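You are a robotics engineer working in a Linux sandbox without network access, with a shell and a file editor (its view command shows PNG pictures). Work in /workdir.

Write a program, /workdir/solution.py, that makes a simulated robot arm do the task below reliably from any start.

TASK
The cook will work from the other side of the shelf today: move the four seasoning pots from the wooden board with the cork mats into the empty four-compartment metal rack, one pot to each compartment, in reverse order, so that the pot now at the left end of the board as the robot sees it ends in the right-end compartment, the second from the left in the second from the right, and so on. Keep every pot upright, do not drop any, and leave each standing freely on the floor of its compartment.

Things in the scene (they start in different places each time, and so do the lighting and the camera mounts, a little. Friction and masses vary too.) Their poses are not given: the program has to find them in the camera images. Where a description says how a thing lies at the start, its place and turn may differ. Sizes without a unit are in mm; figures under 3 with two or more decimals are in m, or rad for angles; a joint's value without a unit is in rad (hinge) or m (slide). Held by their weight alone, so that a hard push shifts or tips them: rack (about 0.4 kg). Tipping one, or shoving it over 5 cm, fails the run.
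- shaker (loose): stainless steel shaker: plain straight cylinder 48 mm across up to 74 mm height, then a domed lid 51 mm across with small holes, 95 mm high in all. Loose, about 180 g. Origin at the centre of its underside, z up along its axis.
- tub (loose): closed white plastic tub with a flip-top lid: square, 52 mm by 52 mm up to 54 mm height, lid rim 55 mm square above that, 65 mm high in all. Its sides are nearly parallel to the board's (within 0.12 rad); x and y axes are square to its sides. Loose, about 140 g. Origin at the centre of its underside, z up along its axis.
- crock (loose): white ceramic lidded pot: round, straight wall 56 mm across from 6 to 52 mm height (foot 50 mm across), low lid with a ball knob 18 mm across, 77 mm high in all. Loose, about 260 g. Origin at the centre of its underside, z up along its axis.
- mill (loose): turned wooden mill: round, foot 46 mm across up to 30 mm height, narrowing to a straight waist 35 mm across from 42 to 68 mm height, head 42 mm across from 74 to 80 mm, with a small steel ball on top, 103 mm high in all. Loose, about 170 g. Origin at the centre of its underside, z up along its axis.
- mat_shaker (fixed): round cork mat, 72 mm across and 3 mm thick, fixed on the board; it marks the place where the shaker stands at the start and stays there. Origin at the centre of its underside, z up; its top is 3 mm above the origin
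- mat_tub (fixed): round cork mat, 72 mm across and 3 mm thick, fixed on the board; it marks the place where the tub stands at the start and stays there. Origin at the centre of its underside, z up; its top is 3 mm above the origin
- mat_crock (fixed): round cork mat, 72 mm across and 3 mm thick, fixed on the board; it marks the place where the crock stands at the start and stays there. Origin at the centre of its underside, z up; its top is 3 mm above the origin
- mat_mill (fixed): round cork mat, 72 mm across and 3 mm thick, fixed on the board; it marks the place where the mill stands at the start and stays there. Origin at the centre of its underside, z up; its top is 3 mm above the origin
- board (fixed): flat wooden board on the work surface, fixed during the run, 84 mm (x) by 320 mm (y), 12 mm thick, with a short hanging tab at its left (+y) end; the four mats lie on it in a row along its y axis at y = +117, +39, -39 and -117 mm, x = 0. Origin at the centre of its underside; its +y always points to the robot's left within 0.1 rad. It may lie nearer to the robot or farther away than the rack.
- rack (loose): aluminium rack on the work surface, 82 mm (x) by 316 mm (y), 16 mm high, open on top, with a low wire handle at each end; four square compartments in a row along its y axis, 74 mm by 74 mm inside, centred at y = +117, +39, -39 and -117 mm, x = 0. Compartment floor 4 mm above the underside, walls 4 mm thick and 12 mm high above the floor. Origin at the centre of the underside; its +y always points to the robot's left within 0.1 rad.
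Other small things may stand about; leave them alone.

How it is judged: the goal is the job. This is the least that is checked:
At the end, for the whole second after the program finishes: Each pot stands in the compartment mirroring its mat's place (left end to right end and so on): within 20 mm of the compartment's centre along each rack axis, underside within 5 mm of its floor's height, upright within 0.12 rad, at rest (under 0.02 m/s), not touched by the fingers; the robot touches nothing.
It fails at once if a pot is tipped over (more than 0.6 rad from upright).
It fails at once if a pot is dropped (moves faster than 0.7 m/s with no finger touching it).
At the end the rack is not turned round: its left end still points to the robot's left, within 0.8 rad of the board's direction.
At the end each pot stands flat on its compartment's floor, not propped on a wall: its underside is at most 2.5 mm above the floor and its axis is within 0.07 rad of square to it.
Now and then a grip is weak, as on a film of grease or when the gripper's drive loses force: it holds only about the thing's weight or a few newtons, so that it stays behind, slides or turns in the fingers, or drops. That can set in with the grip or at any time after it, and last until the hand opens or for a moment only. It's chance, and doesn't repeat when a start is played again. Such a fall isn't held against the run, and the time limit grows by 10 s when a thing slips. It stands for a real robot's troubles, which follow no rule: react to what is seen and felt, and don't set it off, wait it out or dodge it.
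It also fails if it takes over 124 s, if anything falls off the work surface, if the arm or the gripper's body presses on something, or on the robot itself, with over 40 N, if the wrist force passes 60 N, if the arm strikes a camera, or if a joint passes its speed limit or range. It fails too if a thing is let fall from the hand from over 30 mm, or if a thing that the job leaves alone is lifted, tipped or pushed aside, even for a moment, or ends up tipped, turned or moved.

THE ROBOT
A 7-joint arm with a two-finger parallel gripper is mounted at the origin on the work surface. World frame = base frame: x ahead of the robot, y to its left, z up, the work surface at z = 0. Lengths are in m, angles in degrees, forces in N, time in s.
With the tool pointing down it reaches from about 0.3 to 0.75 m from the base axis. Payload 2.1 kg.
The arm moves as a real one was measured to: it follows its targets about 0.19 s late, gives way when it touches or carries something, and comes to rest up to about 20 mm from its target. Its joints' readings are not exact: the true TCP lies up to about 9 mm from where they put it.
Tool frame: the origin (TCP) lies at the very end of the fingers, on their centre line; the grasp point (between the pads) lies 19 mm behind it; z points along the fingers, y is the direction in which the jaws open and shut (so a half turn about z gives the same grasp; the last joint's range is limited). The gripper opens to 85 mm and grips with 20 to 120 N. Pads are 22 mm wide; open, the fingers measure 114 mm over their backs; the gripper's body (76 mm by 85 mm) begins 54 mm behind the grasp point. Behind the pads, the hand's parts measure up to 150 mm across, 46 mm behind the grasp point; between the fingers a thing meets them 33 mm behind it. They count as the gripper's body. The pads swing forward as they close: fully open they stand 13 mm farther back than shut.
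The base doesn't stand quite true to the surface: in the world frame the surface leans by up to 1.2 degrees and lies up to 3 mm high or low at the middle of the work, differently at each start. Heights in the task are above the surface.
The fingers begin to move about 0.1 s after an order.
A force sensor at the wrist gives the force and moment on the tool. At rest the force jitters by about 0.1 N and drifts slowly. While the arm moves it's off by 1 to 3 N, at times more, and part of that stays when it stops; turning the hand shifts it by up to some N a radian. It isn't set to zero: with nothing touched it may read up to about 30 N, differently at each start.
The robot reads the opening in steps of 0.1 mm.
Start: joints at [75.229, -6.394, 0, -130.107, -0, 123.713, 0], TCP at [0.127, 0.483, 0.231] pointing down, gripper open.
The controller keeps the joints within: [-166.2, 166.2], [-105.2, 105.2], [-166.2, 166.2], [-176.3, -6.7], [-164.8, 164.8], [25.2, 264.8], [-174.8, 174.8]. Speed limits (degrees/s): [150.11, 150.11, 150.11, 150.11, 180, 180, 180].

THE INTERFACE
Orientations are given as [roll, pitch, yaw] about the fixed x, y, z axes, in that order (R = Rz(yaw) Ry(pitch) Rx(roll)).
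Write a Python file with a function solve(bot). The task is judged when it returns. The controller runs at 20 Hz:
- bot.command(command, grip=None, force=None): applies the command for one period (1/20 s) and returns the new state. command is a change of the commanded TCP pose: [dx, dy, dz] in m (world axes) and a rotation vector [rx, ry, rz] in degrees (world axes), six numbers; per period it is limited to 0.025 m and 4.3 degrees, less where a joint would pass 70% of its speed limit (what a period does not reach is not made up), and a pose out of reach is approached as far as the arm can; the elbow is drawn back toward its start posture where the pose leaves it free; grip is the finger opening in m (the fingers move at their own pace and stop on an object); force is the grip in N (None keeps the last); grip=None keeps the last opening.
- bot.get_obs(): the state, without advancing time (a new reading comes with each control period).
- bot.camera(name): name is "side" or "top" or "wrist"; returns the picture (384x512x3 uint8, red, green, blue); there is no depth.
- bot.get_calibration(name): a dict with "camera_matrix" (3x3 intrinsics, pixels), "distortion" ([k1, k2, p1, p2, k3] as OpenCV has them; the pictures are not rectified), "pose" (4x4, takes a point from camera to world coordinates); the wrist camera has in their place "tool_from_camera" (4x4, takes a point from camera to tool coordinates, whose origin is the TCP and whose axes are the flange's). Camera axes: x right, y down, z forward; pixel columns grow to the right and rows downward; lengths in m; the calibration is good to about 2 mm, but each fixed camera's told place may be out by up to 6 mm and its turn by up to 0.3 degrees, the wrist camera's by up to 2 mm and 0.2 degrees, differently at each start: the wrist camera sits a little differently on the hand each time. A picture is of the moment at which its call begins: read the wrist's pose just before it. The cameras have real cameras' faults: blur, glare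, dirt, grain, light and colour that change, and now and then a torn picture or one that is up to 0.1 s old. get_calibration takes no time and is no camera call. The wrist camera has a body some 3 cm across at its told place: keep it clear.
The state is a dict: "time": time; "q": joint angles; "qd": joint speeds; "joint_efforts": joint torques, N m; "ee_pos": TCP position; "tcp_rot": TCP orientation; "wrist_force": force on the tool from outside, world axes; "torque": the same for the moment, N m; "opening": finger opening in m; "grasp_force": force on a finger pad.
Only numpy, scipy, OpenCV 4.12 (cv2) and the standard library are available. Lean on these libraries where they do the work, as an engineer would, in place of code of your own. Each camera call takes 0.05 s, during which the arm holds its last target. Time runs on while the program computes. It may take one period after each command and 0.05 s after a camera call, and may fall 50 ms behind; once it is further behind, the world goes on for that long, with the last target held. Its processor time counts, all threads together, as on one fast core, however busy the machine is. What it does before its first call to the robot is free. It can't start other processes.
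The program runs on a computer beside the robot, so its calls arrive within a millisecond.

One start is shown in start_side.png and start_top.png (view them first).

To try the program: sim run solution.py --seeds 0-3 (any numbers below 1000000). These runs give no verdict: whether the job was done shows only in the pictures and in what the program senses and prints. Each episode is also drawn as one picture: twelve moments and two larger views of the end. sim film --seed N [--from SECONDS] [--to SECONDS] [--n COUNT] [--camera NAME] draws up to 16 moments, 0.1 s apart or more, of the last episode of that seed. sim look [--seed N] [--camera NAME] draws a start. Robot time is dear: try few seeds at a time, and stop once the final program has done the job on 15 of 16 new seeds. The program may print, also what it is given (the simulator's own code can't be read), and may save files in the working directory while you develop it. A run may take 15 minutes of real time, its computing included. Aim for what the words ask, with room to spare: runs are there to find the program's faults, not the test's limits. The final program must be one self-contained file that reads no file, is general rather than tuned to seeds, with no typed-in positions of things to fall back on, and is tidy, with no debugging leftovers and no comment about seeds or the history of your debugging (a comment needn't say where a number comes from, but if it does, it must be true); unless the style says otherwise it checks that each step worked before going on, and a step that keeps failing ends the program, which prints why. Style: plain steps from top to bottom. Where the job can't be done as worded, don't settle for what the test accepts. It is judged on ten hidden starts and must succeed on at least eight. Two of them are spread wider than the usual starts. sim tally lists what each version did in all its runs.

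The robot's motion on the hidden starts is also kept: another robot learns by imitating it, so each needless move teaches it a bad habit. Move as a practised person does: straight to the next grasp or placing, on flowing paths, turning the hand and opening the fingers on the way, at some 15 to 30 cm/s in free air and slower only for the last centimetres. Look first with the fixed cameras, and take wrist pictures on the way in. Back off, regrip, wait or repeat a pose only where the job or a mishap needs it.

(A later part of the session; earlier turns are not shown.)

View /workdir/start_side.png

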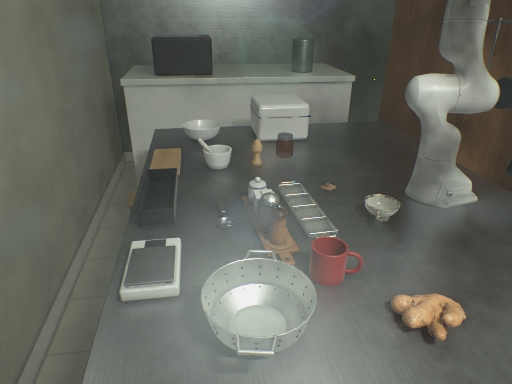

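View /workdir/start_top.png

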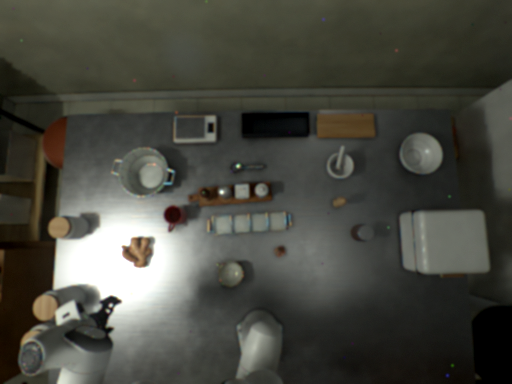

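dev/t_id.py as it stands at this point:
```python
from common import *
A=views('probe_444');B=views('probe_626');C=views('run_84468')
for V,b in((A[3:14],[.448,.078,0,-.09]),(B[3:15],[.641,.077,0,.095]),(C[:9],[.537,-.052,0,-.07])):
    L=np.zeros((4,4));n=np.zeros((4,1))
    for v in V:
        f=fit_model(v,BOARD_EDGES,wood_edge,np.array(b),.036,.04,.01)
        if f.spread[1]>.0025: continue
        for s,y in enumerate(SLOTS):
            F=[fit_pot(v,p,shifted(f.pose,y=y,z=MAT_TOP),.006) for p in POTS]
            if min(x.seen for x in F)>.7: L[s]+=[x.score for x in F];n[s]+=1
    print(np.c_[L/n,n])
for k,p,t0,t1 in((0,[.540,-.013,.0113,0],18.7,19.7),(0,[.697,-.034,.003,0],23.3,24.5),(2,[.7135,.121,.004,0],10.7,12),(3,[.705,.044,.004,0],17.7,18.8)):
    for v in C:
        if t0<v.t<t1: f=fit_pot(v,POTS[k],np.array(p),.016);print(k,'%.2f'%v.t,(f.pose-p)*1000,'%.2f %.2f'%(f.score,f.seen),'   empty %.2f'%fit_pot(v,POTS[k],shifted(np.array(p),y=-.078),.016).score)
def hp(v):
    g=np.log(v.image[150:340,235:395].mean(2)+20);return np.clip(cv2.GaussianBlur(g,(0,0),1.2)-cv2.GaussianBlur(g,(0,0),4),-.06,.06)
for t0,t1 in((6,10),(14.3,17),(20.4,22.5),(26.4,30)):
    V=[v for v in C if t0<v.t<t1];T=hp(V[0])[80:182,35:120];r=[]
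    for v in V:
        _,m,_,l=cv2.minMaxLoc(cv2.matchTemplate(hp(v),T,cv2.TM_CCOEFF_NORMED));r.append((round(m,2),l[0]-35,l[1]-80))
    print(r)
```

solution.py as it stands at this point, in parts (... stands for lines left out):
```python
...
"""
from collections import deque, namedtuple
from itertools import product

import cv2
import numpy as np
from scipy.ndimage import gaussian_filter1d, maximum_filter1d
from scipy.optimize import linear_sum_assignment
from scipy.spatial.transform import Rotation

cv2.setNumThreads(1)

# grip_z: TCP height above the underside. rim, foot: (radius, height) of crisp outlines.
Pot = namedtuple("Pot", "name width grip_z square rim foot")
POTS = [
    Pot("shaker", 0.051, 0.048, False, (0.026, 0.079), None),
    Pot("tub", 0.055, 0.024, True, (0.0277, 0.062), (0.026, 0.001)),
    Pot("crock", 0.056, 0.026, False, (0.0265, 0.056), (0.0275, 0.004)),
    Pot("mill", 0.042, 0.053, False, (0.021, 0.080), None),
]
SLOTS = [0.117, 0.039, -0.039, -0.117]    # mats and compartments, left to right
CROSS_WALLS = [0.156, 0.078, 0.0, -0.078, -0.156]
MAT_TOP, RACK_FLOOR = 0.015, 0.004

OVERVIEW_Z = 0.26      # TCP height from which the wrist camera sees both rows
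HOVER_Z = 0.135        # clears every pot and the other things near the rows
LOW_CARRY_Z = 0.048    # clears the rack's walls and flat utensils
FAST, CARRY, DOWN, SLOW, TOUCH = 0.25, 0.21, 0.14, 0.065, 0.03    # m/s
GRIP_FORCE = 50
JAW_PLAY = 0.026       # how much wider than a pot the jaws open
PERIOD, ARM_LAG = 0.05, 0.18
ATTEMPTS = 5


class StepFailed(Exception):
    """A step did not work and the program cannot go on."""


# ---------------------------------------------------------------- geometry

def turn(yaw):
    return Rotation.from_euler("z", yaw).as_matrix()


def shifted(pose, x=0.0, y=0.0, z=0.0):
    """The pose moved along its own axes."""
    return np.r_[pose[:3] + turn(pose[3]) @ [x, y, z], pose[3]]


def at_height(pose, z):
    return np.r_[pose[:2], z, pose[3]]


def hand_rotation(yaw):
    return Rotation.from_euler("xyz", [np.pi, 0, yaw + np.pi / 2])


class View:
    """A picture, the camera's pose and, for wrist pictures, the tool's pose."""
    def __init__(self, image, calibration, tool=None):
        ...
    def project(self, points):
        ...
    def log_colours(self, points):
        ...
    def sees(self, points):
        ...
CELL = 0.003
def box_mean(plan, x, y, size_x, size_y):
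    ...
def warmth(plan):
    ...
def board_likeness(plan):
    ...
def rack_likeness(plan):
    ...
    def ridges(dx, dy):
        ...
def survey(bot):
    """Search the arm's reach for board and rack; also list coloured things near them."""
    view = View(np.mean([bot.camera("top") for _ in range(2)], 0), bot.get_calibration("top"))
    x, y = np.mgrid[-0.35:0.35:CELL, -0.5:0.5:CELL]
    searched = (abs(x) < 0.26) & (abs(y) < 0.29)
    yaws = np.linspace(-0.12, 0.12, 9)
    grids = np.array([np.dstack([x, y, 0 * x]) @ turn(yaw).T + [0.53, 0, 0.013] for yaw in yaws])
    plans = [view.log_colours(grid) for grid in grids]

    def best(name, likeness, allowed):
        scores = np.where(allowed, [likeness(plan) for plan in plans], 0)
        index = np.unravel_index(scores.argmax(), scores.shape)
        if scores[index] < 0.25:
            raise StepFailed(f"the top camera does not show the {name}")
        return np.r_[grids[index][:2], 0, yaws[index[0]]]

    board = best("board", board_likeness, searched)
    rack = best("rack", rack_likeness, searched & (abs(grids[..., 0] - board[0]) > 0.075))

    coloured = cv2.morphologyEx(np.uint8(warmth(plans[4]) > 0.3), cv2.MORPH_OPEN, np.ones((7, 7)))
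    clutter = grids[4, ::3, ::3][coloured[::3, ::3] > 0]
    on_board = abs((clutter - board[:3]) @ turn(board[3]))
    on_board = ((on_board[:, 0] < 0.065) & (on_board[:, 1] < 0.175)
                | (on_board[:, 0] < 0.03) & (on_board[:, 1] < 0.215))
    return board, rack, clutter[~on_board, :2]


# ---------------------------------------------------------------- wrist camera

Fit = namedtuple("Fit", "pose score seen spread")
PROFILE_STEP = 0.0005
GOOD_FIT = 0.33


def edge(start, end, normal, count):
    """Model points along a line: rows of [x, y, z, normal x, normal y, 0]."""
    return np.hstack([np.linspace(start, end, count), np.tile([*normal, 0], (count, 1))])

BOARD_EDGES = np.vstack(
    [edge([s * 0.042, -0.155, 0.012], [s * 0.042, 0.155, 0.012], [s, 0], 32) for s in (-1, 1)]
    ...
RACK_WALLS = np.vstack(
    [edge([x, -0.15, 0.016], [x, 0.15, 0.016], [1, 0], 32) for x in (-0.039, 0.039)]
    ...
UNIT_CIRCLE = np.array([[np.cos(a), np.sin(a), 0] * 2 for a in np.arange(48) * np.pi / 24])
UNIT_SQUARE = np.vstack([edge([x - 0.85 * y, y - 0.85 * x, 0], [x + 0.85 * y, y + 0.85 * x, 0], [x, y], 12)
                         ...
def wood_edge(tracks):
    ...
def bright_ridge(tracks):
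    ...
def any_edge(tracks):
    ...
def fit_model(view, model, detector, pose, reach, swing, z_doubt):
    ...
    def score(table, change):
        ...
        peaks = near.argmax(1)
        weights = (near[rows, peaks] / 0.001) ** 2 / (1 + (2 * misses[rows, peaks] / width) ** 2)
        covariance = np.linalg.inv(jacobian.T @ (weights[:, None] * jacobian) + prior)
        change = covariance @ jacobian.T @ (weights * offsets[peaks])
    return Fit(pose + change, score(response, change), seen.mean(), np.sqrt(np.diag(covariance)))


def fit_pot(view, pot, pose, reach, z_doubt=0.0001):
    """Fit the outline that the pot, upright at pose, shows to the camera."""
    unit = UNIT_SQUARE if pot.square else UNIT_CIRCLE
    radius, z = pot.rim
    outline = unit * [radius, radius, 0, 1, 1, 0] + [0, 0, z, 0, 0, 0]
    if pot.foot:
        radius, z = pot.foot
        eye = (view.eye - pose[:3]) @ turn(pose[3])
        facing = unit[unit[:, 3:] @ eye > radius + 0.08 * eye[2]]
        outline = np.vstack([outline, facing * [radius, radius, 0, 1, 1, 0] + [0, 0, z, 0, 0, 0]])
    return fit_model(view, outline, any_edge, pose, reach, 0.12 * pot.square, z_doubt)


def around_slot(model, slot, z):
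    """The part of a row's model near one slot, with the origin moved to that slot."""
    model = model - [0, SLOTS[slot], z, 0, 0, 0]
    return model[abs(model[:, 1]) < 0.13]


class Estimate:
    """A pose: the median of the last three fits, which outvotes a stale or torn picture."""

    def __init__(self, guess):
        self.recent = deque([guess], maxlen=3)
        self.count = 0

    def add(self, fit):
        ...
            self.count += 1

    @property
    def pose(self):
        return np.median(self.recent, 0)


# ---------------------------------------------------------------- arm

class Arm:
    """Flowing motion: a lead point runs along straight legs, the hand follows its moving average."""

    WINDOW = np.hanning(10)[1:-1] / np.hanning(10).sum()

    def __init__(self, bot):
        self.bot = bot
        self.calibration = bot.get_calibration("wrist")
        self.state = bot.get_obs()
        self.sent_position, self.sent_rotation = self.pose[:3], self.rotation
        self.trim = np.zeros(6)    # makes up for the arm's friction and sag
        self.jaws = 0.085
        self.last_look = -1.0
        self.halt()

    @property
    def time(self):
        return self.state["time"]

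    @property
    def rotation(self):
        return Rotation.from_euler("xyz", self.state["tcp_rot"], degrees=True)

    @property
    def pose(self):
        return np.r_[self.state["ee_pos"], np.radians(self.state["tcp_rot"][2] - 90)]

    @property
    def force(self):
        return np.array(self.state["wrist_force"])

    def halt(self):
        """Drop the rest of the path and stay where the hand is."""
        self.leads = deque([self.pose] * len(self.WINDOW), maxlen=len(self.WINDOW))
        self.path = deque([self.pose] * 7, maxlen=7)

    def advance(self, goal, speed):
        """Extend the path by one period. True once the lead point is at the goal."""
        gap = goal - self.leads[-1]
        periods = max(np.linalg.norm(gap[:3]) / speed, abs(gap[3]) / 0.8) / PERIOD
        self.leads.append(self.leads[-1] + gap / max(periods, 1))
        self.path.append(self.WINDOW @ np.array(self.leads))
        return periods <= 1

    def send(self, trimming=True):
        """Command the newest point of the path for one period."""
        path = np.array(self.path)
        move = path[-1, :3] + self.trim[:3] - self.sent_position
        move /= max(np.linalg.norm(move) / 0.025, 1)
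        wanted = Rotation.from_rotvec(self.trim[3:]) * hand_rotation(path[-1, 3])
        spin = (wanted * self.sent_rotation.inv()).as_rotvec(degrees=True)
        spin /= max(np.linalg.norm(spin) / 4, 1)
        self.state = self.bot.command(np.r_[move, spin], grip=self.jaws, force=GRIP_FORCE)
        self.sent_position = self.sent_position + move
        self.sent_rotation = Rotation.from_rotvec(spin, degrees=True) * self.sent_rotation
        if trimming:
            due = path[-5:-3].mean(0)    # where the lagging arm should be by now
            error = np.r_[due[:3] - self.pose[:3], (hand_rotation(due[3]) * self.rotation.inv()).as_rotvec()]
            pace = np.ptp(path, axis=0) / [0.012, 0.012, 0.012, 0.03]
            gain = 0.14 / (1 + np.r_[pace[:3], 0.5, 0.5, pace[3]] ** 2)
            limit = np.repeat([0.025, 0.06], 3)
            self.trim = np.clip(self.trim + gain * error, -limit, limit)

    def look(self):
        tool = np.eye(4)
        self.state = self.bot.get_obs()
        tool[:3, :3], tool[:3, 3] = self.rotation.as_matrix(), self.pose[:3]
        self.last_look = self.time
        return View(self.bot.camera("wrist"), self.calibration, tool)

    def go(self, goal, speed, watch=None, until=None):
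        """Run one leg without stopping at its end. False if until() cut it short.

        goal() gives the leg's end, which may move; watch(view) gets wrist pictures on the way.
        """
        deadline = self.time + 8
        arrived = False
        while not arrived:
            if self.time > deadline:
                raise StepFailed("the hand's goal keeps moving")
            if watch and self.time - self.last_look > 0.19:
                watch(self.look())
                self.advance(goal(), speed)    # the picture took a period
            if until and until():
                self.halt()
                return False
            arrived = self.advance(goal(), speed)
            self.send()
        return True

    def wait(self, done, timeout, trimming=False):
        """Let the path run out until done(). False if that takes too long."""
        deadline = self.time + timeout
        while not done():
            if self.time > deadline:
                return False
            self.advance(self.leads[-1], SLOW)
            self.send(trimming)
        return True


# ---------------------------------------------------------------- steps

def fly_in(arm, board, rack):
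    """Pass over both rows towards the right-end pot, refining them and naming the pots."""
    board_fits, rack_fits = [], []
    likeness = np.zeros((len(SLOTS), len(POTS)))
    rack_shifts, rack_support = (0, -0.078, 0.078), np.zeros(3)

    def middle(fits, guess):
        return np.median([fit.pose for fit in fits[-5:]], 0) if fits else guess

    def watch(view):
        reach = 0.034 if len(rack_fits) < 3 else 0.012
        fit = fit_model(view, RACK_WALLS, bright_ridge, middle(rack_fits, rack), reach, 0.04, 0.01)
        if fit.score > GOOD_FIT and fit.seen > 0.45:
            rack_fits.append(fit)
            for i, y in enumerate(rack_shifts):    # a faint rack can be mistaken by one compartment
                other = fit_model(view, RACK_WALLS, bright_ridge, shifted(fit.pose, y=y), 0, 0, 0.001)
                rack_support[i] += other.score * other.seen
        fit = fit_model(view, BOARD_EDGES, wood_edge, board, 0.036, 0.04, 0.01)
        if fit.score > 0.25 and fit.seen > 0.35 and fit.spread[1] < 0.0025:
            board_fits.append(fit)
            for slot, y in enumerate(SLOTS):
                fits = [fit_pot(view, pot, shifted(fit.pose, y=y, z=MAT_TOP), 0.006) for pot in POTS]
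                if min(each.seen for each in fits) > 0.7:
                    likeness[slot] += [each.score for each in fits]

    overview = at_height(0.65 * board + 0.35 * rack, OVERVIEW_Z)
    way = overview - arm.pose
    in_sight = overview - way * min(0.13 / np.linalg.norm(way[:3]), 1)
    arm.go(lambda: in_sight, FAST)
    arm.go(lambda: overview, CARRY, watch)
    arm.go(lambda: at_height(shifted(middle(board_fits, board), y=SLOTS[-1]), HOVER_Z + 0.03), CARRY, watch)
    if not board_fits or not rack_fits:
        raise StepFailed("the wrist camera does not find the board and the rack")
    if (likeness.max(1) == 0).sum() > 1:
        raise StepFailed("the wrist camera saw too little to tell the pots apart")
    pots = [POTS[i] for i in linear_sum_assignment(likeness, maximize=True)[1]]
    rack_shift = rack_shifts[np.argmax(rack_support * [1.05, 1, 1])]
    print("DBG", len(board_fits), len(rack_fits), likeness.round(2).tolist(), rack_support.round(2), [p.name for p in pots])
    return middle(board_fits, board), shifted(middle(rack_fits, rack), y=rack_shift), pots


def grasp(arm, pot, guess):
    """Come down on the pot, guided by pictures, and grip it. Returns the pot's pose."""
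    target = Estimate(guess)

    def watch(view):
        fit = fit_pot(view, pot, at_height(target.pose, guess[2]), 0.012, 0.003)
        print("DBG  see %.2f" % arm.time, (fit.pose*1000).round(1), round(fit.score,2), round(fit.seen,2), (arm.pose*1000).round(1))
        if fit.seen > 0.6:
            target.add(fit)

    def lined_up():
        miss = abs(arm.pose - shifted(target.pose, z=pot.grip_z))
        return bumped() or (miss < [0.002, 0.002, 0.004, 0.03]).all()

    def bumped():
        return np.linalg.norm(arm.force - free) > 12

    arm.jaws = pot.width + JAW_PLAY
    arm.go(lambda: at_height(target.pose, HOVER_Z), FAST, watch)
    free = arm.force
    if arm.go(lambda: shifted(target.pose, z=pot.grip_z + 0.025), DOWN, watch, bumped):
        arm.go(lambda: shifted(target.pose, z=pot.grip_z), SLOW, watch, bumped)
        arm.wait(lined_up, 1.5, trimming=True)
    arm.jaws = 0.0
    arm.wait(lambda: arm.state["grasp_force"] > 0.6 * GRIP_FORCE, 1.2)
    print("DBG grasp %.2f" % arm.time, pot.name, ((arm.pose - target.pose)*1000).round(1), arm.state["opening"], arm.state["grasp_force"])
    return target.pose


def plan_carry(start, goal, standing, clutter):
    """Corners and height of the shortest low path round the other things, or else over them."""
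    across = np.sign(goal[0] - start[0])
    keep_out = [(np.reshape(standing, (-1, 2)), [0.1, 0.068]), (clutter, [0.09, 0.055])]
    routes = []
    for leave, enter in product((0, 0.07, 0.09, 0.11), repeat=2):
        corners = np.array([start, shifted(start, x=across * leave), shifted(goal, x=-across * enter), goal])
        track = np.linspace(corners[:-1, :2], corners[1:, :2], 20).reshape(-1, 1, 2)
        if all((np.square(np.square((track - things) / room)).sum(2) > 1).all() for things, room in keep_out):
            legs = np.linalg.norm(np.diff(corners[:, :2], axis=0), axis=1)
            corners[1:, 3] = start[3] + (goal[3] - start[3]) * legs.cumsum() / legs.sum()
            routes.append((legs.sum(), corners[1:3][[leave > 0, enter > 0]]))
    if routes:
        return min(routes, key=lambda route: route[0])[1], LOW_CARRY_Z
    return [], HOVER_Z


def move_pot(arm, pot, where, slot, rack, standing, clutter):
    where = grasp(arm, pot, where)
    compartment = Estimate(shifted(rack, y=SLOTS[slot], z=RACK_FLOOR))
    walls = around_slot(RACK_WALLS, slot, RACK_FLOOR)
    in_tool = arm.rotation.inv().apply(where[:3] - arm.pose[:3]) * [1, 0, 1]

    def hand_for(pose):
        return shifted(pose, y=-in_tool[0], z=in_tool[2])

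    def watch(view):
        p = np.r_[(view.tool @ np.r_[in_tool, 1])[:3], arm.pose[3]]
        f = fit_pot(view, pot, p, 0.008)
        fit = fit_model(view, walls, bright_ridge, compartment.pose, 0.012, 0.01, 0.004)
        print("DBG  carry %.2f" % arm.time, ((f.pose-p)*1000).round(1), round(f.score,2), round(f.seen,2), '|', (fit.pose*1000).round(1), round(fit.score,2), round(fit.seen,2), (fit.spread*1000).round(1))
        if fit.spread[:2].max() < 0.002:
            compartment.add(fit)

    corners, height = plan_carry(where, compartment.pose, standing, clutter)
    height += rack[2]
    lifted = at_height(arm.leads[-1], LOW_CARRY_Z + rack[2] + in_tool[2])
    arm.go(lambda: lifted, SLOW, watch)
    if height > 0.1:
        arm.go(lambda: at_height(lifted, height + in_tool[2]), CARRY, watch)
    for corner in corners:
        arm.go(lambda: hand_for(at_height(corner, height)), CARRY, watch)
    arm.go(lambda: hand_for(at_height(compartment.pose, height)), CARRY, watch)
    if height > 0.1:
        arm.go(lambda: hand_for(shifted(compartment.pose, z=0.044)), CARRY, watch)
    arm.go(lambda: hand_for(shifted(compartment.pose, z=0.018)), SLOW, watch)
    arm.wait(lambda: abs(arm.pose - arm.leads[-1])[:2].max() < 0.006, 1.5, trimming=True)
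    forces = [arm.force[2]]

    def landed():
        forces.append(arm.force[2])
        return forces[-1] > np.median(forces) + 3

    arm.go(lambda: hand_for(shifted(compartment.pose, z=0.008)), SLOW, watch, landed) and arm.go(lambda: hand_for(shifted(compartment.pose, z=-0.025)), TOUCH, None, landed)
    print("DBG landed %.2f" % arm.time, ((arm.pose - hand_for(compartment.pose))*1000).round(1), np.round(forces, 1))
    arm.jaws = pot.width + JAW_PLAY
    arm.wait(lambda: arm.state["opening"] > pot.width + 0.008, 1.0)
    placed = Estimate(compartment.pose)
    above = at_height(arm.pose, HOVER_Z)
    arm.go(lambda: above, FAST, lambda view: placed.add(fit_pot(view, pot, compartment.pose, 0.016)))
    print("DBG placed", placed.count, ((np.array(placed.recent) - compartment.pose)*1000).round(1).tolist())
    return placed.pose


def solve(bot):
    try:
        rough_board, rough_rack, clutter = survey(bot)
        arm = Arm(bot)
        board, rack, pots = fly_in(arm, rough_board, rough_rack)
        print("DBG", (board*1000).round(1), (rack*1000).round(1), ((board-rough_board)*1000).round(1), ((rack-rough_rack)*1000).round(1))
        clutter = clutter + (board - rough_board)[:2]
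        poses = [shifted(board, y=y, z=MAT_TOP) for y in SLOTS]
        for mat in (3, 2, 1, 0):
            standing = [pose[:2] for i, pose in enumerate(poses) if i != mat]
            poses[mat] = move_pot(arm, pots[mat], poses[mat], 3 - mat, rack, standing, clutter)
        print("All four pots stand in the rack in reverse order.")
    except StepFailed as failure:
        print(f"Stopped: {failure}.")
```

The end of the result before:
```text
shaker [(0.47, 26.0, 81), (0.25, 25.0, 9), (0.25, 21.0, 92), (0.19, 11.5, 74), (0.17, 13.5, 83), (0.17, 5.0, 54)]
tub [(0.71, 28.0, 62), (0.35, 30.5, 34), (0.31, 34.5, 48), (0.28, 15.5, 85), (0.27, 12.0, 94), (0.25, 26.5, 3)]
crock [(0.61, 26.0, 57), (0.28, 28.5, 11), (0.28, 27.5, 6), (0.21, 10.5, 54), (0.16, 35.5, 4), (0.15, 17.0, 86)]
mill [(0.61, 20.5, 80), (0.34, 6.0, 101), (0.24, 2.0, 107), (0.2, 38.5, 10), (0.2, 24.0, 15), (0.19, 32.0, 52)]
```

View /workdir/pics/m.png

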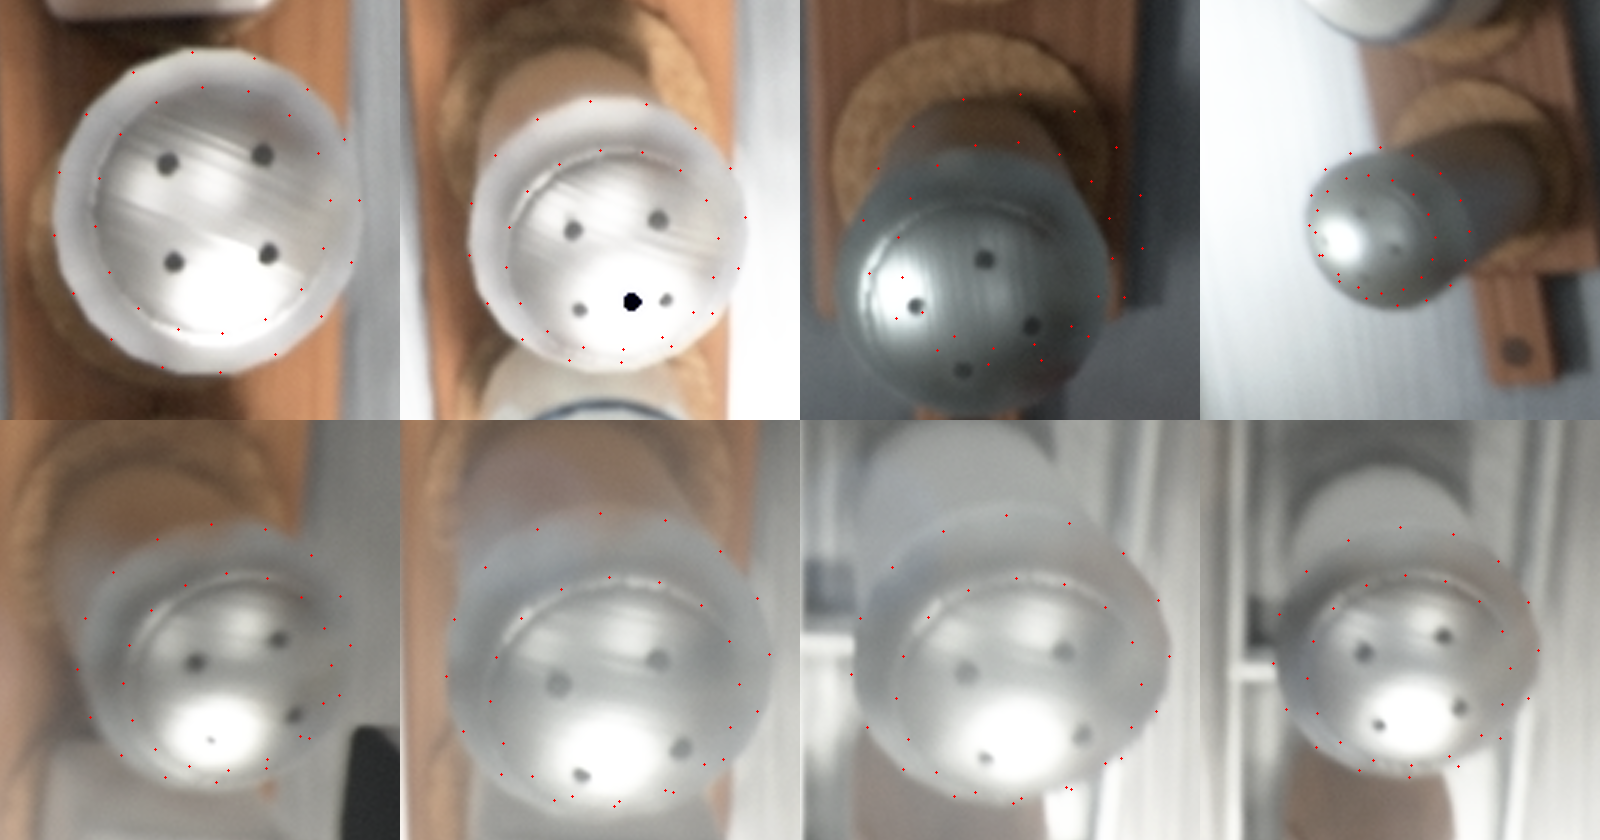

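```bash
cd /workdir; python3 - <<'E'
s=open('solution.py').read()
def rep(a,b):
    global s
    assert a in s,a
    s=s.replace(a,b)
rep('''JAW_PLAY = 0.026       # how much wider than a pot the jaws open
PERIOD, ARM_LAG = 0.05, 0.18''','''JAWS_OPEN = 0.08
PERIOD = 0.05''')
rep('''cannot go on."""
''','''cannot go on."""


class Mishap(Exception):
    """A step did not work: the pot has to be found and taken again."""
''')
rep('''    coloured = cv2.morphologyEx(np.uint8(warmth(plans[4]) > 0.3), cv2.MORPH_OPEN, np.ones((7, 7)))
    clutter = grids[4, ::3, ::3][coloured[::3, ::3] > 0]
    on_board = abs((clutter - board[:3]) @ turn(board[3]))
    on_board = ((on_board[:, 0] < 0.065) & (on_board[:, 1] < 0.175)
                | (on_board[:, 0] < 0.03) & (on_board[:, 1] < 0.215))
    return board, rack, clutter[~on_board, :2]
''','''    straight = len(yaws) // 2
    coloured = np.uint8(warmth(cv2.blur(plans[straight], (5, 5))) > 0.22)
    coloured = cv2.morphologyEx(coloured, cv2.MORPH_OPEN, cv2.getStructuringElement(cv2.MORPH_ELLIPSE, (13, 13)))
    clutter = grids[straight, ::3, ::3][coloured[::3, ::3] > 0]
    for centre, half_size in ((board, [0.07, 0.182]), (shifted(board, y=0.18), [0.04, 0.045]), (rack, [0.06, 0.19])):
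        local = (clutter - centre[:3]) @ turn(centre[3])
        clutter = clutter[(abs(local[:, :2]) > half_size).any(1)]
    return board, rack, clutter[:, :2]
''')
rep('''def fit_pot(view, pot, pose, reach, z_doubt=0.0001):''','''def fit_outline(view, pot, pose, reach, z_doubt=0.0001):''')
rep('''def around_slot(''','''def fit_holes(view, pose, reach):
    """Find the square of four dark holes in the shaker's lid."""
    radius, height = 0.0106, 0.094
    half, margin = round(reach / PROFILE_STEP), 30
    x, y = np.mgrid[-half - margin:half + margin + 1, -half - margin:half + margin + 1] * PROFILE_STEP
    grey = view.log_colours(np.dstack([x, y, 0 * x + height]) + pose[:3])[..., 1]
    grey = cv2.GaussianBlur(grey, (0, 0), 2)
    xx, yy, xy = (cv2.Sobel(grey, cv2.CV_32F, *order) for order in ((2, 0), (0, 2), (1, 1)))
    spots = cv2.dilate(((xx + yy) / 2 - 1.5 * np.hypot((xx - yy) / 2, xy)).clip(0), np.ones((3, 3)))
    spots /= spots + 0.03
    scores = 0
    for first in np.arange(18) * np.pi / 36:
        angles = first + np.arange(4) * np.pi / 2
        corners = margin + np.rint(np.c_[np.cos(angles), np.sin(angles)] * radius / PROFILE_STEP).astype(int)
        holes = np.sort([spots[i:i + 2 * half + 1, j:j + 2 * half + 1] for i, j in corners], 0)
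        scores = np.maximum(scores, 0.3 * holes[0] + 0.5 * holes[1] + 0.2 * holes[2])    # glare may hide one
    _, score, _, (j, i) = cv2.minMaxLoc(scores)
    pose = pose + np.array([i - half, j - half, 0, 0]) * PROFILE_STEP
    seen = view.sees(UNIT_CIRCLE[:, :3] * radius + pose[:3] + [0, 0, height]).mean()
    return Fit(pose, score * (seen > 0.7), seen, np.zeros(4))


def fit_pot(view, pot, pose, reach, z_doubt=0.0001):
    """Find a pot within reach of pose."""
    count = int(reach / 0.012 + 0.4)    # an outline fit holds only for small shifts
    starts = [pose + [x, y, 0, 0] for x, y in product(np.arange(-count, count + 1) * 0.012, repeat=2)]
    fit = max((fit_outline(view, pot, start, 0.006, z_doubt) for start in starts),
              key=lambda each: each.score * min(each.seen, 0.5))
    if pot.name == "shaker":    # it mirrors its surroundings, so its outline can be faint
        holes = fit_holes(view, pose, reach)
        if holes.score > GOOD_FIT:
            return holes._replace(score=max(holes.score, fit.score, 0.5))
    return fit


def around_slot(''')
rep("GOOD_FIT = 0.33","GOOD_FIT = 0.36")
s=s[:s.index('# ---------------------------------------------------------------- arm')]+'''# ---------------------------------------------------------------- arm

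# Modified Denavit-Hartenberg links (a, d, alpha), and a spring model of the arm with joint friction.
LINKS = [(0, 0.333, 0), (0, 0, -90), (0, 0.316, 90), (0.0825, 0, 90),
         (-0.0825, 0.384, -90), (0, 0, 90), (0.088, 0, 90)]
JOINT_STIFFNESS = np.diag([40, 30, 50, 25, 35, 25, 10])
HAND_STIFFNESS = np.diag([400, 400, 400, 15, 15, 15])
JOINT_FRICTION = np.array([0.5, 0.9, 0.6, 0.6, 0.6, 0.7, 0.3])


def friction_lead(state, error):
    """How far to command beyond a pose so that sticking joints still close the error to it."""
    axes, origin, columns = np.eye(3), np.zeros(3), []
    for (a, d, alpha), angle in zip(LINKS, state["q"]):
        origin = origin + a * axes[:, 0]
        axes = axes @ Rotation.from_euler("XZ", [alpha, angle], degrees=True).as_matrix()
        origin = origin + d * axes[:, 2]
        columns.append(np.r_[np.cross(axes[:, 2], state["ee_pos"] - origin), axes[:, 2]])
    jacobian = np.transpose(columns)
    torques = JOINT_FRICTION * np.tanh(np.linalg.pinv(jacobian) @ error / 0.008)
    return jacobian @ np.linalg.solve(JOINT_STIFFNESS + jacobian.T @ HAND_STIFFNESS @ jacobian, torques)


class Arm:
    """Flowing motion: a lead point runs along straight legs, the hand follows its moving average."""

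    WINDOW = np.hanning(10)[1:-1] / np.hanning(10).sum()

    def __init__(self, bot):
        self.bot = bot
        self.calibration = bot.get_calibration("wrist")
        self.state = bot.get_obs()
        self.sent_position, self.sent_rotation = self.pose[:3], self.rotation
        self.trim = np.zeros(6)    # makes up for the arm's sag
        self.jaws = JAWS_OPEN
        self.last_look = -1.0
        self.halt()

    @property
    def time(self):
        return self.state["time"]

    @property
    def rotation(self):
        return Rotation.from_euler("xyz", self.state["tcp_rot"], degrees=True)

    @property
    def pose(self):
        return np.r_[self.state["ee_pos"], np.radians(self.state["tcp_rot"][2] - 90)]

    @property
    def force(self):
        return np.array(self.state["wrist_force"])

    @property
    def lead(self):
        return self.leads[-1]

    def error_to(self, pose):
        return np.r_[pose[:3] - self.pose[:3], (hand_rotation(pose[3]) * self.rotation.inv()).as_rotvec()]

    def halt(self):
        """Drop the rest of the path and stay where the hand is."""
        self.leads = deque([self.pose] * len(self.WINDOW), maxlen=len(self.WINDOW))
        self.path = deque([self.pose] * 9, maxlen=9)

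    def look(self):
        tool = np.eye(4)
        self.state = self.bot.get_obs()
        tool[:3, :3], tool[:3, 3] = self.rotation.as_matrix(), self.pose[:3]
        self.last_look = self.time
        return View(self.bot.camera("wrist"), self.calibration, tool)

    def advance(self, goal, speed):
        """Extend the path by one period. True once the lead point is at the goal."""
        gap = goal - self.lead
        periods = max(np.linalg.norm(gap[:3]) / speed, abs(gap[3]) / 0.8) / PERIOD
        self.leads.append(self.lead + gap / max(periods, 1))
        self.path.append(self.WINDOW @ np.array(self.leads))
        return periods <= 1

    def send(self):
        """Command the newest point of the path for one period."""
        path = np.array(self.path)
        extra = self.trim + friction_lead(self.state, self.error_to(path[-1]))
        move = path[-1, :3] + extra[:3] - self.sent_position
        move /= max(np.linalg.norm(move) / 0.025, 1)
        wanted = Rotation.from_rotvec(extra[3:]) * hand_rotation(path[-1, 3])
        spin = (wanted * self.sent_rotation.inv()).as_rotvec(degrees=True)
        spin /= max(np.linalg.norm(spin) / 4, 1)
        self.state = self.bot.command(np.r_[move, spin], grip=self.jaws, force=GRIP_FORCE)
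        self.sent_position = self.sent_position + move
        self.sent_rotation = Rotation.from_rotvec(spin, degrees=True) * self.sent_rotation

        # The trim learns from where the lagging arm should be by now, mostly when it moves slowly.
        pace = np.ptp(path[:, :3], axis=0)
        gain = 0.1 / (1 + np.r_[pace / 0.01, 0, 0, 0] ** 2 + (np.linalg.norm(pace) / 0.05) ** 2)
        limit = np.repeat([0.025, 0.05], 3)
        self.trim = np.clip(self.trim + gain * self.error_to(path[-4]), -limit, limit)

    def step(self, goal, speed, watch):
        """One period towards the goal; every 0.2 s a wrist picture goes to watch()."""
        if watch and self.time - self.last_look > 0.19:
            watch(self.look())
            self.advance(goal(), speed)    # the picture took a period
        arrived = self.advance(goal(), speed)
        self.send()
        return arrived

    def go(self, goal, speed, watch=None, until=None):
        """Run one leg without stopping at its end. False if until() cut it short.

        The goal is a pose, or a function giving one if it moves as pictures come in.
        """
        deadline = self.time + 8
        while self.time < deadline:
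            arrived = self.step(goal if callable(goal) else goal.copy, speed, watch)
            if until and until():
                self.halt()
                return False
            if arrived:
                return True
        raise StepFailed("the hand's goal keeps moving")

    def wait(self, done, timeout, watch=None):
        """Let the path run out until done(). False if that takes too long."""
        deadline = self.time + timeout
        while not done():
            if self.time > deadline:
                return False
            self.step(self.lead.copy, SLOW, watch)
        return True

    def caught_up(self, sideways, vertical):
        error = self.error_to(self.lead)
        return abs(error[:2]).max() < sideways and abs(error[2]) < vertical and abs(error[5]) < 0.04


class Hold:
    """A gripped pot: where it sits in the hand, and how far it has slid since the grip."""

    SLIDES = np.arange(-2, 32) * 0.001

    def __init__(self, arm, pot, pose):
        self.arm, self.pot, self.start = arm, pot, pose
        self.ahead, _, self.below = arm.rotation.inv().apply(pose[:3] - arm.pose[:3])
        self.slide = 0.0
        x, y = np.mgrid[-pot.rim[0] - 0.003:0.004:0.0006, -0.014:0.014:0.0006]
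        self.lid = np.dstack([x + self.ahead, y, 0 * x + self.below - pot.rim[1]])    # in tool axes
        self.first_look = self.lid_pattern(arm.look(), 0)

    def lid_pattern(self, view, slide):
        points = (self.lid + [0, 0, slide]) @ view.tool[:3, :3].T + view.tool[:3, 3]
        grey = view.log_colours(points).mean(2)
        detail = (cv2.GaussianBlur(grey, (0, 0), 0.9) - cv2.GaussianBlur(grey, (0, 0), 2.5)).clip(-0.06, 0.06)
        return detail / (np.linalg.norm(detail) + 1e-6)

    def watch(self, view):
        """Measure the slide as the drop at which the lid looks as it did at the grip."""
        match = [np.sum(self.lid_pattern(view, slide) * self.first_look) for slide in self.SLIDES]
        if max(match) > 0.45:
            self.slide = self.SLIDES[np.argmax(match)]

    def hand_for(self, pose):
        """The hand's pose that puts the pot at the given one."""
        return shifted(pose, y=-self.ahead, z=self.below + self.slide)

    def lost(self):
        return self.arm.state["opening"] < self.pot.width - 0.008

    def weak(self):
        return self.lost() or self.slide > 0.0035 or self.arm.state["grasp_force"] < 0.25 * GRIP_FORCE


def touch_sensor(arm):
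    """A test for a rise of the upward force on the hand over its recent level."""
    recent = deque([arm.force[2]], maxlen=14)

    def touched():
        recent.append(arm.force[2])
        return recent[-1] > np.median(recent) + 3.5

    return touched


# ---------------------------------------------------------------- steps

def fly_in(arm, board, rack):
    """Pass over both rows towards the right-end pot, refining them and naming the pots."""
    board_fits, rack_fits = [], []
    likeness = np.zeros((len(SLOTS), len(POTS)))
    rack_shifts, rack_support = (0, -0.078, 0.078), np.zeros(3)

    def middle(fits, guess):
        return np.median([fit.pose for fit in fits[-5:]], 0) if fits else guess

    def refit(view, model, detector, fits, guess):
        start, reach = (guess, 0.036) if len(fits) < 3 else (middle(fits, guess), 0.016)
        return fit_model(view, model, detector, start, reach, 0.04, 0.01)

    def watch(view):
        fit = refit(view, RACK_WALLS, bright_ridge, rack_fits, rack)
        if fit.score > GOOD_FIT and fit.seen > 0.35:
            rack_fits.append(fit)
            for i, y in enumerate(rack_shifts):    # a faint rack can be mistaken by one compartment
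                other = fit_model(view, RACK_WALLS, bright_ridge, shifted(fit.pose, y=y), 0, 0, 0.001)
                rack_support[i] += other.score * other.seen
        fit = refit(view, BOARD_EDGES, wood_edge, board_fits, board)
        if fit.score > 0.25 and fit.seen > 0.35 and fit.spread[1] < 0.002:
            board_fits.append(fit)
            for slot, y in enumerate(SLOTS):
                fits = [fit_pot(view, pot, shifted(fit.pose, y=y, z=MAT_TOP), 0.006) for pot in POTS]
                if min(each.seen for each in fits) > 0.7:
                    likeness[slot] += [each.score for each in fits]

    overview = at_height(0.65 * board + 0.35 * rack, OVERVIEW_Z)
    arm.go(towards(overview, arm.pose, 0.13), FAST)
    arm.go(overview, CARRY, watch)
    arm.go(lambda: at_height(shifted(middle(board_fits, board), y=SLOTS[-1]), HOVER_Z + 0.03), CARRY, watch)
    if not board_fits or not rack_fits:
        raise StepFailed("the wrist camera does not find the board and the rack")
    if (likeness.max(1) == 0).sum() > 1:
        raise StepFailed("the wrist camera saw too little to tell the pots apart")
    pots = [POTS[i] for i in linear_sum_assignment(likeness, maximize=True)[1]]
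    rack_shift = rack_shifts[np.argmax(rack_support * [1.05, 1, 1])]
    return middle(board_fits, board), shifted(middle(rack_fits, rack), y=rack_shift), pots


def grasp(arm, scene, pot):
    """Come down on the pot, guided by pictures, and grip it."""
    guess = scene.poses[pot]
    target = Estimate(guess)

    def watch(view):
        fit = fit_pot(view, pot, at_height(target.pose, guess[2]), 0.014, 0.002)
        if fit.seen > 0.7:
            target.add(fit)

    arm.go(lambda: at_height(target.pose, scene.surface + HOVER_Z), FAST, watch)
    free = arm.force

    def bumped():
        return np.linalg.norm(arm.force - free) > 10

    clear = arm.go(lambda: shifted(target.pose, z=pot.grip_z + 0.025), DOWN, watch, bumped)
    if not target.count:
        raise Mishap("it is not seen where it should stand")
    clear = clear and arm.go(lambda: shifted(target.pose, z=pot.grip_z), SLOW, watch, bumped)
    arm.wait(lambda: bumped() or arm.caught_up(0.0025, 0.004), 1.5)
    if not clear or bumped() or not arm.caught_up(0.006, 0.008):
        raise Mishap("the hand did not get down round it")
    scene.poses[pot] = target.pose

    for _ in range(3):
        arm.jaws = 0.0
        firm = arm.wait(lambda: arm.state["grasp_force"] > 0.75 * GRIP_FORCE, 0.8)
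        if firm and abs(arm.state["opening"] - pot.width) < 0.008:
            return Hold(arm, pot, target.pose)
        if arm.state["opening"] < pot.width - 0.008:
            break
        print(f"{pot.name}: the grip is weak, gripping again")
        open_jaws(arm, pot)
    raise Mishap("the fingers did not close firmly on it")


def open_jaws(arm, pot):
    arm.jaws = JAWS_OPEN
    if not arm.wait(lambda: arm.state["opening"] > pot.width + 0.008, 2):
        raise StepFailed("the fingers do not open")


def lift(arm, scene, hold):
    """Raise the pot to carrying height; put it back if it does not come along."""
    gripped_at = arm.lead
    height = max(scene.surface + LOW_CARRY_Z, hold.start[2] + 0.03)
    if not arm.go(at_height(gripped_at, height + hold.below), SLOW, hold.watch, hold.weak):
        hold.watch(arm.look())
        if not hold.lost():
            back = at_height(gripped_at, min(gripped_at[2] + hold.slide, arm.pose[2]))
            arm.go(back, TOUCH, until=touch_sensor(arm))
        open_jaws(arm, hold.pot)
        raise Mishap("it slipped as it was lifted")


def plan_carry(scene, pot, start, goal):
    """The shortest low way round the other things, or else the way over them.

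    Returns the pot's poses at the way's corners and its height on arrival.
    """
    low, high = scene.surface + LOW_CARRY_Z, scene.surface + HOVER_Z
    across = np.sign(scene.rack[0] - scene.board[0])
    keep_out = [(scene.others(pot), [0.1, 0.068]), (scene.clutter, [0.08, 0.05])]
    routes = []
    for leave, enter in product((0, 0.07, 0.09, 0.11), repeat=2):
        corners = np.array([start, shifted(start, x=across * leave), shifted(goal, x=-across * enter), goal])
        track = np.linspace(corners[:-1, :2], corners[1:, :2], 20).reshape(-1, 2)
        if all(cdist(track / room, things / room, "minkowski", p=4).min(initial=2) > 1 for things, room in keep_out):
            lengths = np.linalg.norm(np.diff(corners[:, :2], axis=0), axis=1).cumsum() + 1e-6
            corners[1:, 3] = start[3] + (goal[3] - start[3]) * lengths / lengths[-1]
            corners[:, 2] = low
            routes.append((lengths[-1], corners[1:3][[leave > 0, enter > 0]]))
    if routes:
        return min(routes, key=lambda route: route[0])[1], low
    return [at_height(start, high)], high


def carry(arm, scene, hold, slot):
    """Take the pot to just above its compartment. Returns the pose of that compartment's floor."""
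    floor = Estimate(shifted(scene.rack, y=SLOTS[slot], z=RACK_FLOOR))
    walls = RACK_WALLS - [0, SLOTS[slot], RACK_FLOOR, 0, 0, 0]
    walls = walls[(walls[:, 1] > -0.13) & (walls[:, 1] < 0.05)]

    def watch(view):
        hold.watch(view)
        fit = fit_model(view, walls, bright_ridge, floor.pose, 0.014, 0.01, 0.003)
        if fit.spread[:2].max() < 0.0015:
            floor.add(fit)

    corners, height = plan_carry(scene, hold.pot, hold.start, floor.pose)
    held = (all(arm.go(hold.hand_for(corner), CARRY, watch, hold.lost) for corner in corners)
            and arm.go(lambda: hold.hand_for(at_height(floor.pose, height)), CARRY, watch, hold.lost))
    if held and height > floor.pose[2] + 0.07:
        held = arm.go(lambda: hold.hand_for(shifted(floor.pose, z=0.045)), CARRY, watch, hold.lost)
    held = held and arm.go(lambda: hold.hand_for(shifted(floor.pose, z=0.016)), SLOW, watch, hold.lost)
    arm.wait(lambda: hold.lost() or arm.caught_up(0.008, 1), 1.5, watch)
    if not held or hold.lost():
        raise Mishap("it fell from the fingers")
    scene.rack = shifted(floor.pose, y=-SLOTS[slot], z=-RACK_FLOOR)
    return floor.pose


def set_down(arm, hold, floor):
    """Lower the pot until it is felt to stand; if it meets a wall's top, try beside that."""
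    for y in (0, 0.009, -0.009, 0.018, -0.018):
        spot = shifted(floor, y=y)
        if y:
            arm.go(shifted(arm.pose, z=0.008), SLOW)
            arm.go(at_height(hold.hand_for(spot), arm.lead[2]), SLOW)
            arm.wait(lambda: arm.caught_up(0.003, 0.003), 1)
        touched = touch_sensor(arm)

        def stopped():
            return touched() or hold.lost()

        if (arm.go(lambda: hold.hand_for(shifted(spot, z=0.006)), SLOW, hold.watch, stopped)
                and arm.go(hold.hand_for(shifted(spot, z=-0.025)), TOUCH, until=stopped)):
            open_jaws(arm, hold.pot)
            raise Mishap("the compartment's floor was not felt")
        if hold.lost():
            raise Mishap("it fell from the fingers")
        if arm.pose[2] - hold.hand_for(spot)[2] > 0.007:
            hold.watch(arm.look())    # it may only have slid
        if arm.pose[2] - hold.hand_for(spot)[2] <= 0.007:
            return
    raise StepFailed(f"the {hold.pot.name} does not go down to its compartment's floor")


def release(arm, scene, pot, floor, next_pot):
    """Let go, rise and set off for the next pot, checking that this one stays in place."""
    placed = Estimate(floor)

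    def watch(view):
        fit = fit_pot(view, pot, floor, 0.014)
        if fit.seen > 0.7 and in_compartment(fit.pose, floor):
            placed.add(fit)

    open_jaws(arm, pot)
    above = at_height(arm.lead, scene.surface + HOVER_Z)
    arm.go(shifted(arm.lead, z=0.02), DOWN)
    arm.go(above, CARRY)
    if next_pot:
        arm.go(towards(above, at_height(scene.poses[next_pot], above[2]), 0.1), CARRY, watch)
    else:
        arm.wait(lambda: arm.caught_up(0.006, 0.004), 1.5, watch)
    scene.poses[pot] = placed.pose
    if not placed.count:
        raise Mishap("it was not seen in its compartment", floor)


def in_compartment(pose, floor):
    offset = abs((pose[:3] - floor[:3]) @ turn(floor[3]))
    return offset[:2].max() < 0.014


def find_again(arm, scene, pot, near=None):
    """After a mishap: open the hand, rise and search for the pot below it."""
    arm.jaws = JAWS_OPEN
    arm.halt()
    near = arm.pose if near is None else near
    arm.go(at_height(arm.pose, max(scene.surface + HOVER_Z + 0.01, arm.pose[2])), DOWN)
    arm.go(at_height(near, arm.lead[2]), CARRY)
    arm.wait(lambda: arm.caught_up(0.004, 0.004), 1.5)
    for reach in (0.03, 0.09):
        view = arm.look()
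        span = np.arange(-reach + 0.015, reach, 0.03)
        yaws = (0, -0.22, 0.22) if pot.square else (0,)
        starts = [scene.resting(near + [x, y, 0, yaw]) for x, y, yaw in product(span, span, yaws)]
        fits = [fit_pot(view, pot, start, 0.016, 0.003) for start in starts]
        fits = [fit for fit in fits if fit.score > 0.44 and fit.seen > 0.7
                and cdist([fit.pose[:2]], scene.others(pot)).min() > 0.04]
        if fits:
            best = max(fits, key=lambda fit: fit.score)
            scene.poses[pot] = fit_pot(view, pot, scene.resting(best.pose), 0.006, 0.003).pose
            return
    raise StepFailed(f"the {pot.name} is not seen standing anywhere near the hand")


class Scene:
    """What is known of the things on the work surface."""

    def __init__(self, board, rack, pots, clutter):
        self.board, self.rack, self.clutter = board, rack, clutter
        self.surface = max(board[2], rack[2])
        self.poses = {pot: shifted(board, y=y, z=MAT_TOP) for pot, y in zip(pots, SLOTS)}

    def others(self, pot):
        return np.array([pose[:2] for other, pose in self.poses.items() if other != pot])

    def resting(self, pose):
        """The pose at the height of whatever lies below it."""
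        for row, top in ((self.board, MAT_TOP), (self.rack, RACK_FLOOR)):
            if (abs((pose[:3] - row[:3]) @ turn(row[3]))[:2] < [0.042, 0.16]).all():
                return at_height(pose, row[2] + top)
        return at_height(pose, (self.board[2] + self.rack[2]) / 2)


def move_pot(arm, scene, pot, slot, next_pot):
    for _ in range(ATTEMPTS):
        try:
            hold = grasp(arm, scene, pot)
            lift(arm, scene, hold)
            floor = carry(arm, scene, hold, slot)
            set_down(arm, hold, floor)
            release(arm, scene, pot, floor, next_pot)
            return
        except Mishap as mishap:
            print(f"{pot.name}: {mishap.args[0]}")
            find_again(arm, scene, pot, *mishap.args[1:])
    raise StepFailed(f"the {pot.name} could not be moved in {ATTEMPTS} attempts")


def solve(bot):
    try:
        rough_board, rough_rack, clutter = survey(bot)
        arm = Arm(bot)
        board, rack, pots = fly_in(arm, rough_board, rough_rack)
        scene = Scene(board, rack, pots, clutter + (board - rough_board)[:2])
        # Taking the pots from the right keeps the wrist camera's side of both rows clear.
        queue = pots[::-1] + [None]
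        for slot in range(len(SLOTS)):
            move_pot(arm, scene, queue[slot], slot, queue[slot + 1])
        print("All four pots stand in the rack in reverse order.")
    except StepFailed as failure:
        print(f"Stopped: {failure}.")
'''
rep('''def hand_rotation(''','''def towards(start, end, distance):
    """The pose the given distance from start on the way to end, but not beyond it."""
    return start + (end - start) * distance / max(np.linalg.norm((end - start)[:3]), distance)


def hand_rotation(''')
s=s[:s.index('def around_slot')]+s[s.index('class Estimate'):]
rep("from scipy.spatial.transform","from scipy.spatial.distance import cdist\nfrom scipy.spatial.transform")
rep("(0.026, 0.079)","(0.026, 0.080)")
open('solution.py','w').write(s)
E
cat >> dev/rec.py <<'E'
import sys as _sys
_mm=lambda a:np.round(np.array(a)*1000,1).tolist()
def _wrap(name,after):
    f=globals()[name]
    def g(*a,**k):
        try: r=f(*a,**k)
        except Mishap: print('  MISHAP in',name,'%.2f'%a[0].time,_mm(a[0].pose)); raise
        after(r,*a); return r
    globals()[name]=g
_E=[]; _ei=Estimate.__init__; _ea=Estimate.add
def _i(s,g): _ei(s,g); s.g=g; s.sc=[]; _E.append(s)
def _a(s,f): _ea(s,f); s.sc.append(int(f.score*100))
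Estimate.__init__,Estimate.add=_i,_a
_e=lambda:f"moved {_mm(_E[-1].pose-_E[-1].g)} ptp {_mm(np.ptp(_E[-1].recent,0)[:3])} sc {_E[-1].sc}"
_wrap('linear_sum_assignment',lambda r,L:print(' id',np.round(L/np.maximum(L.max(1,keepdims=True),1e-6),2).tolist(),L.max(1).round(1),'fits',len(_sys._getframe(2).f_locals['board_fits']),len(_sys._getframe(2).f_locals['rack_fits']),_sys._getframe(2).f_locals['rack_support'].round(1)))
_wrap('fly_in',lambda r,arm,b,k:print(' fly',_mm(r[0]),_mm(r[1]),_mm(r[0]-b),_mm(r[1]-k),[p.name for p in r[2]]))
_wrap('grasp',lambda r,arm,sc,p:print(' grasp %.2f'%arm.time,p.name,'err',_mm(arm.error_to(shifted(r.start,z=p.grip_z))),_e()))
_wrap('plan_carry',lambda r,*a:r[1]>.1 and print('   HIGH'))
_wrap('carry',lambda r,arm,sc,h,s:print('   carry',_e()))
_wrap('set_down',lambda r,arm,h,f:print('   down %.2f'%arm.time,'err',_mm(-arm.error_to(h.hand_for(f))),'slide',_mm(h.slide)))
_wrap('release',lambda r,*a:print('   left',_mm((_E[-1].recent[-1]-_E[-1].g)[:2]),_E[-1].sc))
_wrap('find_again',lambda r,arm,sc,p,*a:print('   found %.2f'%arm.time,_mm(sc.poses[p])))
E
python3 dev/t_id.py | head -24
```

```text
[[ 0.3   0.24  0.57  0.25 10.  ]
 [ 0.66  0.28  0.37  0.31  9.  ]
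 [ 0.23  0.66  0.17  0.18  5.  ]
 [ 0.32  0.44  0.38  0.53  1.  ]]
[[0.53 0.23 0.19 0.23 8.  ]
 [0.39 0.27 0.63 0.34 8.  ]
 [0.28 0.18 0.25 0.65 3.  ]
 [0.28 0.63 0.25 0.2  1.  ]]
[[0.22 0.56 0.19 0.19 7.  ]
 [0.57 0.24 0.28 0.31 9.  ]
 [0.28 0.3  0.27 0.52 6.  ]
 [0.43 0.26 0.62 0.3  3.  ]]
0 18.79 [ 4.04  4.51 -0.    0.  ] 0.33 0.58    empty 0.00
0 18.99 [0.5 5.  0.  0. ] 0.71 1.00    empty 0.19
0 19.19 [2. 7. 0. 0.] 0.67 1.00    empty 0.37
0 19.39 [2.  7.5 0.  0. ] 0.77 1.00    empty 0.31
0 19.59 [2.5 9.  0.  0. ] 0.64 1.00    empty 0.29
0 23.44 [ 0.32  7.87 -0.   -0.  ] 0.36 0.58    empty 0.35
0 23.64 [ 1.21 10.51 -0.    0.  ] 0.66 0.58    empty 0.32
0 23.84 [ 0.77 10.32 -0.    0.  ] 0.54 0.52    empty 0.33
0 24.04 [1.  8.5 0.  0. ] 0.61 1.00    empty 0.28
0 24.24 [1.5 7.5 0.  0. ] 0.75 1.00    empty 0.23
0 24.44 [2.  8.5 0.  0. ] 0.74 1.00    empty 0.29
2 10.84 [ 4.32  1.16  0.   -0.  ] 0.53 0.74    empty 0.29
```

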